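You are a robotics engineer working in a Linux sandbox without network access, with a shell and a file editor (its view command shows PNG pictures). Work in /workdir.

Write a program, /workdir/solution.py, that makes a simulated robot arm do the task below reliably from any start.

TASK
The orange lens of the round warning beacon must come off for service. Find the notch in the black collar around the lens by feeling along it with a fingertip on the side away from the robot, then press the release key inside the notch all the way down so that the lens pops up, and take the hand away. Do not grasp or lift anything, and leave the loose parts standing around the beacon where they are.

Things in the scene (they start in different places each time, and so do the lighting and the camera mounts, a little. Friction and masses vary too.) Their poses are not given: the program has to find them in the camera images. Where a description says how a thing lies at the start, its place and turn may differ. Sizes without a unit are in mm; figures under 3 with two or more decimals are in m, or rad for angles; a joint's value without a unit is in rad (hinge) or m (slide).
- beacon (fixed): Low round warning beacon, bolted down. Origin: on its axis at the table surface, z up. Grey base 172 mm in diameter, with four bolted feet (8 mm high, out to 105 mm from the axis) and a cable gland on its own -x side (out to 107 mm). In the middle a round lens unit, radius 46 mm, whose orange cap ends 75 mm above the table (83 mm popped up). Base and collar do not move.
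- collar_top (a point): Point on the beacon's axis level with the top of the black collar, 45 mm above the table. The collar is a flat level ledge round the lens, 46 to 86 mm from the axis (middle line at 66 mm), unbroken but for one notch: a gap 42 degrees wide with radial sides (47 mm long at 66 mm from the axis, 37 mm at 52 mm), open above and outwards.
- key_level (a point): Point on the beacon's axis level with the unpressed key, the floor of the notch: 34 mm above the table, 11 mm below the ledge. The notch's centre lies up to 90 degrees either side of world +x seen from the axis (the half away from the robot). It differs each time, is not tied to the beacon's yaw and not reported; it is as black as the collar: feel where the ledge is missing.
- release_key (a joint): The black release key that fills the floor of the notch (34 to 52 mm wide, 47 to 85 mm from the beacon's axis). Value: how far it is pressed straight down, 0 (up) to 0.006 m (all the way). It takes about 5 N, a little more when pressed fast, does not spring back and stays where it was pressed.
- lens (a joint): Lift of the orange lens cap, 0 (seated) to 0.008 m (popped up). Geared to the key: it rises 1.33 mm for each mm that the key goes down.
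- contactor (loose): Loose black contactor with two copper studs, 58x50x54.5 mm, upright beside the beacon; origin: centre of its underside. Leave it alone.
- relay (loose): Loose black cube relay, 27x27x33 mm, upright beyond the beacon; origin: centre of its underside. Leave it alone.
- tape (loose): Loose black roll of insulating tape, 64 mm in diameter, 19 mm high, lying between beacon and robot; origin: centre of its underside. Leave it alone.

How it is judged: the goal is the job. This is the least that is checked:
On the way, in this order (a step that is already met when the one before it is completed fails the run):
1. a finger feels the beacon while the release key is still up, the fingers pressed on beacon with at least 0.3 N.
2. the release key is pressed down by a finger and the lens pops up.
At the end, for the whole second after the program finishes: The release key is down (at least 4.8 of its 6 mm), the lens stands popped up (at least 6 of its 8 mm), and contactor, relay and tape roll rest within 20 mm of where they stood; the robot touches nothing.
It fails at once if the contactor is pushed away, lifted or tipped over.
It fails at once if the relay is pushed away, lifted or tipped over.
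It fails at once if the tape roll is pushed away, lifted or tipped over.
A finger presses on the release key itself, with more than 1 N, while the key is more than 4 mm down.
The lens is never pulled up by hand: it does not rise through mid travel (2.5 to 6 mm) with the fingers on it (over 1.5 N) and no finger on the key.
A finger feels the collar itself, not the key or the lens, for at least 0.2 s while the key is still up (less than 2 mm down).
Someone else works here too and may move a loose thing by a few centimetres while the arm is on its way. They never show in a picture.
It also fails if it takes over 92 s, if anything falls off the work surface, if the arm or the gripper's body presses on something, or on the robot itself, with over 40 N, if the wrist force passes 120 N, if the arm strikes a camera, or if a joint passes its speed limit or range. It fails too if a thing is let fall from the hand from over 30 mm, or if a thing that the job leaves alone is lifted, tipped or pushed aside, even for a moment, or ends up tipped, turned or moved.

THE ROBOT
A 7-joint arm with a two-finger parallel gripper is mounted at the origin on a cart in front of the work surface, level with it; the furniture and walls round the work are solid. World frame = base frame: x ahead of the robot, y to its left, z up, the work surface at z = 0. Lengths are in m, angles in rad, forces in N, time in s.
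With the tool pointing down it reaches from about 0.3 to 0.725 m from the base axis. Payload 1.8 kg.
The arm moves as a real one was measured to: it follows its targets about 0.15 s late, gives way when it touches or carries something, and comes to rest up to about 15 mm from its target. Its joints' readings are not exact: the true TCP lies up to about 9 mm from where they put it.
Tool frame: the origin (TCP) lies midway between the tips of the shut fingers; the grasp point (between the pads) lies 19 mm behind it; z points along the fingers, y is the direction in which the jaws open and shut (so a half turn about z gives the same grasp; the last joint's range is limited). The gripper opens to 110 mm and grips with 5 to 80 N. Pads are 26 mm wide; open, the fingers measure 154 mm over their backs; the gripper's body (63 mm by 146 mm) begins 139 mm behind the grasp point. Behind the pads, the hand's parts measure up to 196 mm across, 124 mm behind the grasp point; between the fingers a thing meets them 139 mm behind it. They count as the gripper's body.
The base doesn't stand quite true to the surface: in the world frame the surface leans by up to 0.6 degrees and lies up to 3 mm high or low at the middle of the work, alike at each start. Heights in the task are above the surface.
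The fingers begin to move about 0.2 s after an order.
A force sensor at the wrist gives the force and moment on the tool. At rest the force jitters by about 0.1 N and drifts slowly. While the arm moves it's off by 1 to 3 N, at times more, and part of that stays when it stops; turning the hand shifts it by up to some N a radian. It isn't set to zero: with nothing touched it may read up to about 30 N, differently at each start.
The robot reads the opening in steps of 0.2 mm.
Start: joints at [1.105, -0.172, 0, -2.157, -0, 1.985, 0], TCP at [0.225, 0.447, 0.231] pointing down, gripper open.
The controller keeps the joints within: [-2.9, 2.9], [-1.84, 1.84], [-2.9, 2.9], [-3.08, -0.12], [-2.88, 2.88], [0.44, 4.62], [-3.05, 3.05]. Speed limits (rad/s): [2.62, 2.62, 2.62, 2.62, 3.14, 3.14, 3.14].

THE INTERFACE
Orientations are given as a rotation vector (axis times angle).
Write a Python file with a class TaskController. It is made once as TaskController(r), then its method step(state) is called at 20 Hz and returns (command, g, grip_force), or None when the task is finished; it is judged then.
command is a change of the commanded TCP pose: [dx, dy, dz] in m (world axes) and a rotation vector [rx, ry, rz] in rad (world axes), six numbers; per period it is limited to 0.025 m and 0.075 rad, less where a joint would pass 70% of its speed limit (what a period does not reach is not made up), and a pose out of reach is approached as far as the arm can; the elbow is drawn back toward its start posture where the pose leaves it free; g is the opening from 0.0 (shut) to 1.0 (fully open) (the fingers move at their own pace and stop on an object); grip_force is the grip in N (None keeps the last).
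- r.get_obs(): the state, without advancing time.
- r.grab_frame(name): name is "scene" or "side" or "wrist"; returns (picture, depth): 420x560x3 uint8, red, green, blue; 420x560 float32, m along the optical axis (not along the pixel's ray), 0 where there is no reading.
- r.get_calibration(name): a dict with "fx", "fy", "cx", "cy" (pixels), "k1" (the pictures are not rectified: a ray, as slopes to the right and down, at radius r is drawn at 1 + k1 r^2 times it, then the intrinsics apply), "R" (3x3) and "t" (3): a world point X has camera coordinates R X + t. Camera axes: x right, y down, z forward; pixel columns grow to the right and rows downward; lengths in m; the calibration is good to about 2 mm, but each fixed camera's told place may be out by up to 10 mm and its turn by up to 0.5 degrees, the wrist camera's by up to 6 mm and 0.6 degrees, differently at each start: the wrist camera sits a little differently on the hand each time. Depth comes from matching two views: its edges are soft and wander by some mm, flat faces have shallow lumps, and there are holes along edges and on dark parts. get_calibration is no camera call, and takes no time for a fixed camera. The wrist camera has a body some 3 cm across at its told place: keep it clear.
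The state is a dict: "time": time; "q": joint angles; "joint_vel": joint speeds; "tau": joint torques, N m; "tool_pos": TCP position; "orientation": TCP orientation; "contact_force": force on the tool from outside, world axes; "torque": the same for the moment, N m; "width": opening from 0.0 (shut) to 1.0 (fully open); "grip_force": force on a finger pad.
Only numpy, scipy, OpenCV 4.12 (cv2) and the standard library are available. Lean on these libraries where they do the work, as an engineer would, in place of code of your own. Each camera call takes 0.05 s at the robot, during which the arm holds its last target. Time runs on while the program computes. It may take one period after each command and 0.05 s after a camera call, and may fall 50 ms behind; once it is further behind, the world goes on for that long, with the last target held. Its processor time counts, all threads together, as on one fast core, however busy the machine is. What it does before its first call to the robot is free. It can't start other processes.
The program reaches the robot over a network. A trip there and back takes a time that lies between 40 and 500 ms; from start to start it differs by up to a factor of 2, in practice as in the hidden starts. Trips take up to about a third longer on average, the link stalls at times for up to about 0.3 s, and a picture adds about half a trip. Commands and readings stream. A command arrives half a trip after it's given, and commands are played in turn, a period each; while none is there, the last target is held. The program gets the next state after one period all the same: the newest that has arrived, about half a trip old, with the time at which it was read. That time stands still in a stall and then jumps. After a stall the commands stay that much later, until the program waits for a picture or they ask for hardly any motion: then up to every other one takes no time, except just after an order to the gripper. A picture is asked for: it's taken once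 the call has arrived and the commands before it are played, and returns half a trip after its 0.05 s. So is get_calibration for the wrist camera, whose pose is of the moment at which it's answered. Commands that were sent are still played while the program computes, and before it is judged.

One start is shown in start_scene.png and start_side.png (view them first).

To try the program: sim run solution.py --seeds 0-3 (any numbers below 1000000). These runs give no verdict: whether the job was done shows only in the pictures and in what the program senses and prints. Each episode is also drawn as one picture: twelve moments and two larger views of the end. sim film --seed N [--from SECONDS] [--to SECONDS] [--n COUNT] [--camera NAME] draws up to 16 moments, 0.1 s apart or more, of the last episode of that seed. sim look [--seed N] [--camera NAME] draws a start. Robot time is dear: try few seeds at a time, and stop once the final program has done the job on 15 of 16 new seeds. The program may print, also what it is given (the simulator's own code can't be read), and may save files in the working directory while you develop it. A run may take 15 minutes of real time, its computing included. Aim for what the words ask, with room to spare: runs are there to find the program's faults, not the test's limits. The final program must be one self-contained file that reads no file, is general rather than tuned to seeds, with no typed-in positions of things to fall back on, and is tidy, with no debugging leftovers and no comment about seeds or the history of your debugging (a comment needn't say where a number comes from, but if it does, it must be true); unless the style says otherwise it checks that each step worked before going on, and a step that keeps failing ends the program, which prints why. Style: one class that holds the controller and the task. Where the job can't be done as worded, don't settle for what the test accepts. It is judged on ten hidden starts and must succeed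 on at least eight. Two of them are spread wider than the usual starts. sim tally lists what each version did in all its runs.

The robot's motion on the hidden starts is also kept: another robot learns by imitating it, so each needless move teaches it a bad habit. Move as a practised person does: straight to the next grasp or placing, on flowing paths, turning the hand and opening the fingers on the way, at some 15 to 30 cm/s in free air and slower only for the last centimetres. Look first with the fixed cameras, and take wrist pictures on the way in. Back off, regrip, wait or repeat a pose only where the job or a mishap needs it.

View /workdir/start_scene.png

View /workdir/start_side.png

```bash
cd /workdir; ls -la; sim --help; sim run --help; sim look --help; sim film --help; nproc; python3 -c "import matplotlib; print(matplotlib.__version__)"
```

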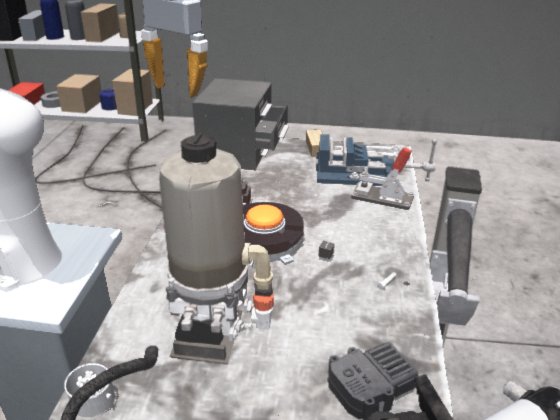

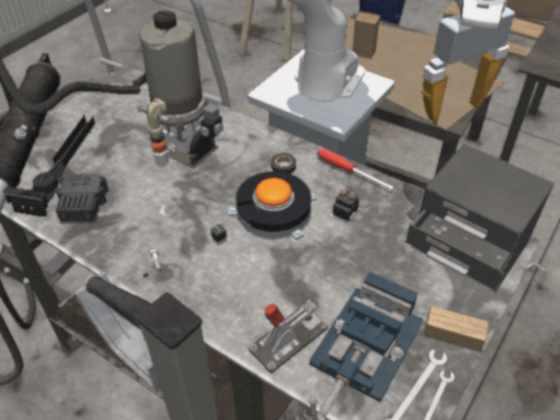

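```text
total 708
drwxr-xr-x  3 agent agent   4096 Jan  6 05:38 .
drwxr-xr-x 23 root  root    4096 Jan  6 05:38 ..
drwxr-xr-x  2 agent agent   4096 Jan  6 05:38 pics
-rw-r--r--  1 agent agent 345564 Jan  1  1970 start_scene.png
-rw-r--r--  1 agent agent 364281 Jan  1  1970 start_side.png
usage: sim [-h] {run,look,film,tally} ...

positional arguments:
  {run,look,film,tally}

options:
  -h, --help            show this help message and exit
usage: sim run [-h] [--seeds SEEDS] [--film] program

positional arguments:
  program

options:
  -h, --help     show this help message and exit
  --seeds SEEDS
  --film
usage: sim look [-h] [--seed SEED] [--camera CAMERA]

options:
  -h, --help       show this help message and exit
  --seed SEED
  --camera CAMERA
usage: sim film [-h] [--seed SEED] [--from START] [--to STOP] [--n N]
                [--camera CAMERA]

options:
  -h, --help       show this help message and exit
  --seed SEED
  --from START
  --to STOP
  --n N
  --camera CAMERA
4
Traceback (most recent call last):
  File "<string>", line 1, in <module>
    import matplotlib; print(matplotlib.__version__)
    ^^^^^^^^^^^^^^^^^
ModuleNotFoundError: No module named 'matplotlib'
```

```bash
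cd /workdir; for s in 1 2 3; do sim look --seed $s; done; sim look --seed 1 --camera wrist; ls pics; sim tally
```

```text
picture: /workdir/pics/look_1.png
picture: /workdir/pics/look_2.png
picture: /workdir/pics/look_3.png
picture: /workdir/pics/look_4.png
look_1.png
look_2.png
look_3.png
look_4.png
no runs yet
```

View /workdir/pics/look_1.png

View /workdir/pics/look_2.png

View /workdir/pics/look_4.png

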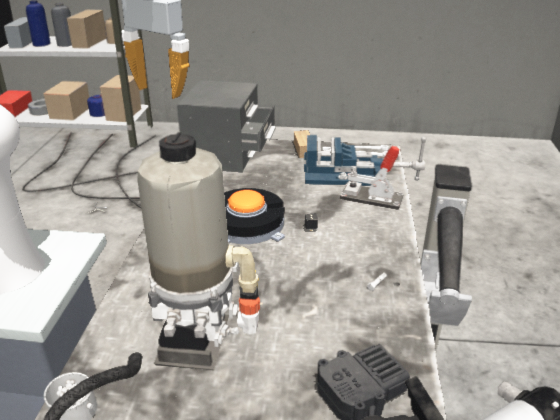

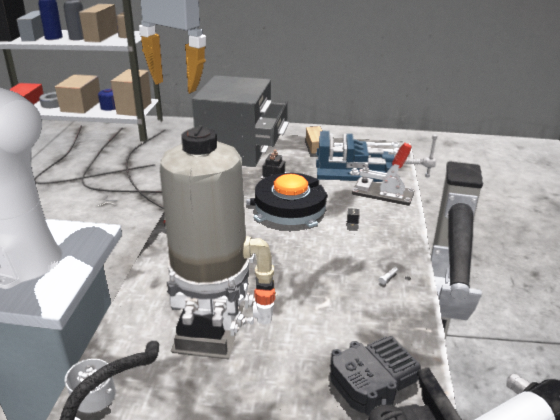

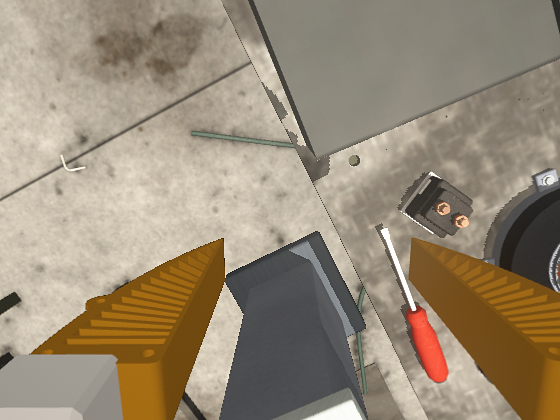

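```bash
cd /workdir; mkdir -p data; cat > probe0.py <<'E'
import numpy as np, pickle, os, time
class TaskController:
    def __init__(s, r):
        s.r=r
    def step(s, st):
        d={'st':st}
        for n in ('side','scene','wrist'):
            t0=s.r.get_obs()['time']
            d[n]=(*s.r.grab_frame(n), s.r.get_calibration(n))
            print(n, t0, s.r.get_obs()['time'])
        fn='data/p0_%d.pkl'%(int(d['side'][0].sum())%100000)
        pickle.dump(d,open(fn,'wb'))
        print(fn, st)
        for n in ('side','scene','wrist'): 
            c=d[n][2]; print(n,{k:c[k] for k in ('fx','fy','cx','cy','k1')}, -np.array(c['R']).T@c['t'], np.array(c['R'])[2])
        return None
E
sim run probe0.py --seeds 0-5; ls data
```

```text
seed 0: ran (2.35 s)
  peaks (forces smoothed over 0.04 s; joint_speed as a share of its limit): {'wrist_N': 0.07, 'joint_speed': 0.0}
  printed:
    side 0.0 0.2083
    scene 0.2083 0.5417
    wrist 0.5417 0.975
    data/p0_21398.pkl {'time': 0.0, 'q': array([ 1.10499863e+00, -1.70950992e-01, -2.95634319e-07, -2.15749607e+00,
            1.26733812e-07,  1.98532009e+00,  2.70753579e-06]), 'joint_vel': array([-8.59938497e-04, -6.72158610e-04, -8.39205495e-04,  4.07617063e-04,
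            3.86553259e-04,  1.59711830e-03, -9.01973131e-05]), 'tau': array([ 9.92359658e-03, -2.70956014e+01, -8.49173208e-02,  2.54507584e+01,
            7.50706019e-01,  2.71945255e+00,  8.59640748e-02]), 'tool_pos': array([0.22444273, 0.44648269, 0.23040529]), 'orientation': array([ 2.67362739e+00,  1.64841747e+00, -1.63771725e-03]), 'contact_force': array([  8.96300502,  17.58037775, -29.46968066]), 'torque': array([ 0.40622222, -0.53293479, -0.19716457]), 'grip_force': 0.0, 'width': 0.9995022624434389}
    side {'fx': 603.8778205408868, 'fy': 603.8778205408868, 'cx': 277.00430344938957, 'cy': 207.66306589651228, 'k1': -0.05315274458571319} [1.27371094 0.75024576 0.98130278] [-0.57779478 -0.42148592 -0.69892976]
    scene {'fx': 548.787412106843, 'fy': 548.787412106843, 'cx': 280.3894374114536, 'cy': 208.49371486572, 'k1': -0.09806208722537563} [ 0.64684575 -0.83267064  0.69369723] [-0.11445276  0.84878079 -0.516209  ]
    wrist {'fx': 390.6505987141496, 'fy': 390.6505987141496, 'cx': 283.5144200558899, 'cy': 214.51025012904685, 'k1': -0.0058931352054428995} [0.23631936 0.52604164 0.45288578] [-0.10240892 -0.20656339 -0.97305908]
seed 1: ran (2.01 s)
  peaks (forces smoothed over 0.04 s; joint_speed as a share of its limit): {'wrist_N': 0.07, 'joint_speed': 0.0}
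  printed:
    side 0.0 0.15
    scene 0.15 0.35
    wrist 0.35 0.6583
    data/p0_47448.pkl {'time': 0.0, 'q': array([ 1.10500041e+00, -1.70949359e-01, -2.78155418e-06, -2.15749784e+00,
            6.30281369e-07,  1.98532480e+00, -8.15798086e-07]), 'joint_vel': array([-0.00074095, -0.00036998,  0.0007132 ,  0.00111153,  0.00048869,
            0.00097949,  0.00014292]), 'tau': array([ 1.78837104e-02, -2.70363706e+01, -5.64429129e-02,  2.55212660e+01,
            8.03468070e-01,  2.74220133e+00,  8.50366796e-02]), 'tool_pos': array([0.22444318, 0.44648327, 0.23040405]), 'orientation': array([ 2.67362643e+00,  1.64842177e+00, -1.63670126e-03]), 'contact_force': array([  2.71566761, -16.50785922,  -7.59235573]), 'torque': array([-0.17530131,  0.06011118, -0.21706204]), 'grip_force': 0.0, 'width': 0.9995022624434389}
    side {'fx': 603.8778205408868, 'fy': 603.8778205408868, 'cx': 277.00430344938957, 'cy': 207.66306589651228, 'k1': -0.05315274458571319} [1.29140794 0.75496404 1.00495576] [-0.57342062 -0.41753369 -0.704879  ]
    scene {'fx': 548.787412106843, 'fy': 548.787412106843, 'cx': 280.3894374114536, 'cy': 208.49371486572, 'k1': -0.09806208722537563} [ 0.66474715 -0.81312477  0.6924155 ] [-0.09567913  0.84625701 -0.52411314]
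    wrist {'fx': 390.6505987141496, 'fy': 390.6505987141496, 'cx': 283.5144200558899, 'cy': 214.51025012904685, 'k1': -0.0058931352054428995} [0.23632579 0.52603731 0.45289409] [-0.10240905 -0.20656315 -0.97305912]
seed 2: ran (2.16 s)
  peaks (forces smoothed over 0.04 s; joint_speed as a share of its limit): {'wrist_N': 0.07, 'joint_speed': 0.0}
  printed:
    side 0.0 0.175
    scene 0.175 0.4167
    wrist 0.4167 0.8
    data/p0_69282.pkl {'time': 0.0, 'q': array([ 1.10500281e+00, -1.70949298e-01, -1.63509222e-06, -2.15749624e+00,
           -1.30908675e-06,  1.98532623e+00,  3.72162667e-07]), 'joint_vel': array([ 4.60969833e-04, -4.53272499e-05,  3.22296654e-04, -1.85582735e-04,
            3.88245289e-04,  5.64309445e-04, -1.08603854e-04]), 'tau': array([ 8.85505015e-03, -2.70907378e+01, -1.44968036e-01,  2.54501123e+01,
            7.66932931e-01,  2.72347246e+00,  2.18965931e-02]), 'tool_pos': array([0.22444265, 0.44648486, 0.23040491]), 'orientation': array([ 2.67362376e+00,  1.64842588e+00, -1.63109547e-03]), 'contact_force': array([ -0.66698046,  -6.49773355, -25.22301205]), 'torque': array([ 0.25904697,  0.33089611, -0.09397555]), 'grip_force': 0.0, 'width': 0.9995022624434389}
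    side {'fx': 603.8778205408868, 'fy': 603.8778205408868, 'cx': 277.00430344938957, 'cy': 207.66306589651228, 'k1': -0.05315274458571319} [1.29759307 0.75235031 1.00076515] [-0.57255019 -0.40195693 -0.71457463]
    scene {'fx': 548.787412106843, 'fy': 548.787412106843, 'cx': 280.3894374114536, 'cy': 208.49371486572, 'k1': -0.09806208722537563} [ 0.64089961 -0.8297199   0.69830662] [-0.10431963  0.84319698 -0.52738626]
    wrist {'fx': 390.6505987141496, 'fy': 390.6505987141496, 'cx': 283.5144200558899, 'cy': 214.51025012904685, 'k1': -0.0058931352054428995} [0.23633032 0.52602778 0.45290289] [-0.10240911 -0.2065636  -0.97305902]
seed 3: ran (2.2 s)
  peaks (forces smoothed over 0.04 s; joint_speed as a share of its limit): {'wrist_N': 0.07, 'joint_speed': 0.0}
  printed:
    side 0.0 0.175
    scene 0.175 0.4333
    wrist 0.4333 0.8333
    data/p0_53343.pkl {'time': 0.0, 'q': array([ 1.10500108e+00, -1.70949618e-01, -3.41548933e-06, -2.15749644e+00,
            3.02940020e-06,  1.98532386e+00,  9.34250381e-07]), 'joint_vel': array([ 3.62390217e-05,  1.15262589e-04, -3.25903103e-04,  3.86806589e-06,
           -5.96759428e-06, -1.33231185e-04, -2.14714254e-04]), 'tau': array([  0.06898976, -27.0654442 ,  -0.11404429,  25.39601962,
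             0.76539304,   2.75785151,   0.0973984 ]), 'tool_pos': array([0.22444268, 0.44648385, 0.23040476]), 'orientation': array([ 2.67363063e+00,  1.64841943e+00, -1.63762934e-03]), 'contact_force': array([ 8.22141209, -0.18334244,  0.47423618]), 'torque': array([-0.00272127, -0.11305566, -0.0605467 ]), 'grip_force': 0.0, 'width': 0.9995022624434389}
    side {'fx': 603.8778205408868, 'fy': 603.8778205408868, 'cx': 277.00430344938957, 'cy': 207.66306589651228, 'k1': -0.05315274458571319} [1.27323783 0.751664   0.99816751] [-0.56476107 -0.40341813 -0.71992968]
    scene {'fx': 548.787412106843, 'fy': 548.787412106843, 'cx': 280.3894374114536, 'cy': 208.49371486572, 'k1': -0.09806208722537563} [ 0.65175472 -0.81711322  0.70278296] [-0.11061191  0.84483081 -0.52347485]
    wrist {'fx': 390.6505987141496, 'fy': 390.6505987141496, 'cx': 283.5144200558899, 'cy': 214.51025012904685, 'k1': -0.0058931352054428995} [0.23632116 0.52603546 0.45289077] [-0.10240891 -0.20656348 -0.97305907]
seed 4: ran (2.02 s)
  peaks (forces smoothed over 0.04 s; joint_speed as a share of its limit): {'wrist_N': 0.07, 'joint_speed': 0.0}
  printed:
    side 0.0 0.15
    scene 0.15 0.3583
    wrist 0.3583 0.675
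    data/p0_64110.pkl {'time': 0.0, 'q': array([ 1.10500083e+00, -1.70949284e-01, -2.13845303e-06, -2.15749501e+00,
            1.00211984e-06,  1.98532374e+00, -2.93397693e-06]), 'joint_vel': array([-0.00028151, -0.0006965 , -0.00053888,  0.00059952,  0.0003061 ,
            0.00019886, -0.00021682]), 'tau': array([ 3.01110536e-02, -2.71386736e+01, -1.35689144e-01,  2.54609746e+01,
            7.38448209e-01,  2.80144861e+00,  7.54793778e-03]), 'tool_pos': array([0.224443  , 0.44648429, 0.23040526]), 'orientation': array([ 2.67362487e+00,  1.64842638e+00, -1.63462133e-03]), 'contact_force': array([-20.29080837,  -1.56037042,  -6.21624789]), 'torque': array([ 0.0376111 ,  0.61545432, -0.22172331]), 'grip_force': 0.0, 'width': 0.9995022624434389}
    side {'fx': 603.8778205408868, 'fy': 603.8778205408868, 'cx': 277.00430344938957, 'cy': 207.66306589651228, 'k1': -0.05315274458571319} [1.28024033 0.75486129 1.00563157] [-0.5635756  -0.4283698  -0.70631569]
    scene {'fx': 548.787412106843, 'fy': 548.787412106843, 'cx': 280.3894374114536, 'cy': 208.49371486572, 'k1': -0.09806208722537563} [ 0.6578174  -0.80742652  0.71761645] [-0.10828588  0.82989654 -0.54730787]
    wrist {'fx': 390.6505987141496, 'fy': 390.6505987141496, 'cx': 283.5144200558899, 'cy': 214.51025012904685, 'k1': -0.0058931352054428995} [0.23632771 0.52603973 0.45289447] [-0.10240897 -0.20656364 -0.97305902]
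seed 5: ran (1.95 s)
  peaks (forces smoothed over 0.04 s; joint_speed as a share of its limit): {'wrist_N': 0.07, 'joint_speed': 0.0}
  printed:
    side 0.0 0.1417
    scene 0.1417 0.3167
    wrist 0.3167 0.6083
    data/p0_1163.pkl {'time': 0.0, 'q': array([ 1.10500121e+00, -1.70951174e-01, -2.60195370e-06, -2.15749916e+00,
            1.34074297e-06,  1.98532150e+00, -3.47387059e-06]), 'joint_vel': array([-4.45355852e-04, -1.05644380e-03,  8.21059674e-05,  3.94932724e-04,
            3.52693151e-04, -6.64385239e-04, -6.88586125e-04]), 'tau': array([  0.05481607, -27.15305972,  -0.08140317,  25.36875602,
             0.72775987,   2.70876258,   0.11013527]), 'tool_pos': array([0.22444188, 0.44648221, 0.23040405]), 'orientation': array([ 2.67362287e+00,  1.64842576e+00, -1.64095309e-03]), 'contact_force': array([  4.170009  , -20.7315413 ,  -4.00048253]), 'torque': array([-1.23514229, -0.41515371,  0.88562886]), 'grip_force': 0.0, 'width': 0.9995022624434389}
    side {'fx': 603.8778205408868, 'fy': 603.8778205408868, 'cx': 277.00430344938957, 'cy': 207.66306589651228, 'k1': -0.05315274458571319} [1.30016158 0.74430649 0.99311831] [-0.58831691 -0.39210784 -0.70720199]
    scene {'fx': 548.787412106843, 'fy': 548.787412106843, 'cx': 280.3894374114536, 'cy': 208.49371486572, 'k1': -0.09806208722537563} [ 0.65565722 -0.80248528  0.69311718] [-0.09482116  0.8513372  -0.5159786 ]
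    wrist {'fx': 390.6505987141496, 'fy': 390.6505987141496, 'cx': 283.5144200558899, 'cy': 214.51025012904685, 'k1': -0.0058931352054428995} [0.23632574 0.5260299  0.45289771] [-0.10240906 -0.20656343 -0.97305906]
6 run
p0_1163.pkl
p0_21398.pkl
p0_47448.pkl
p0_53343.pkl
p0_64110.pkl
p0_69282.pkl
```

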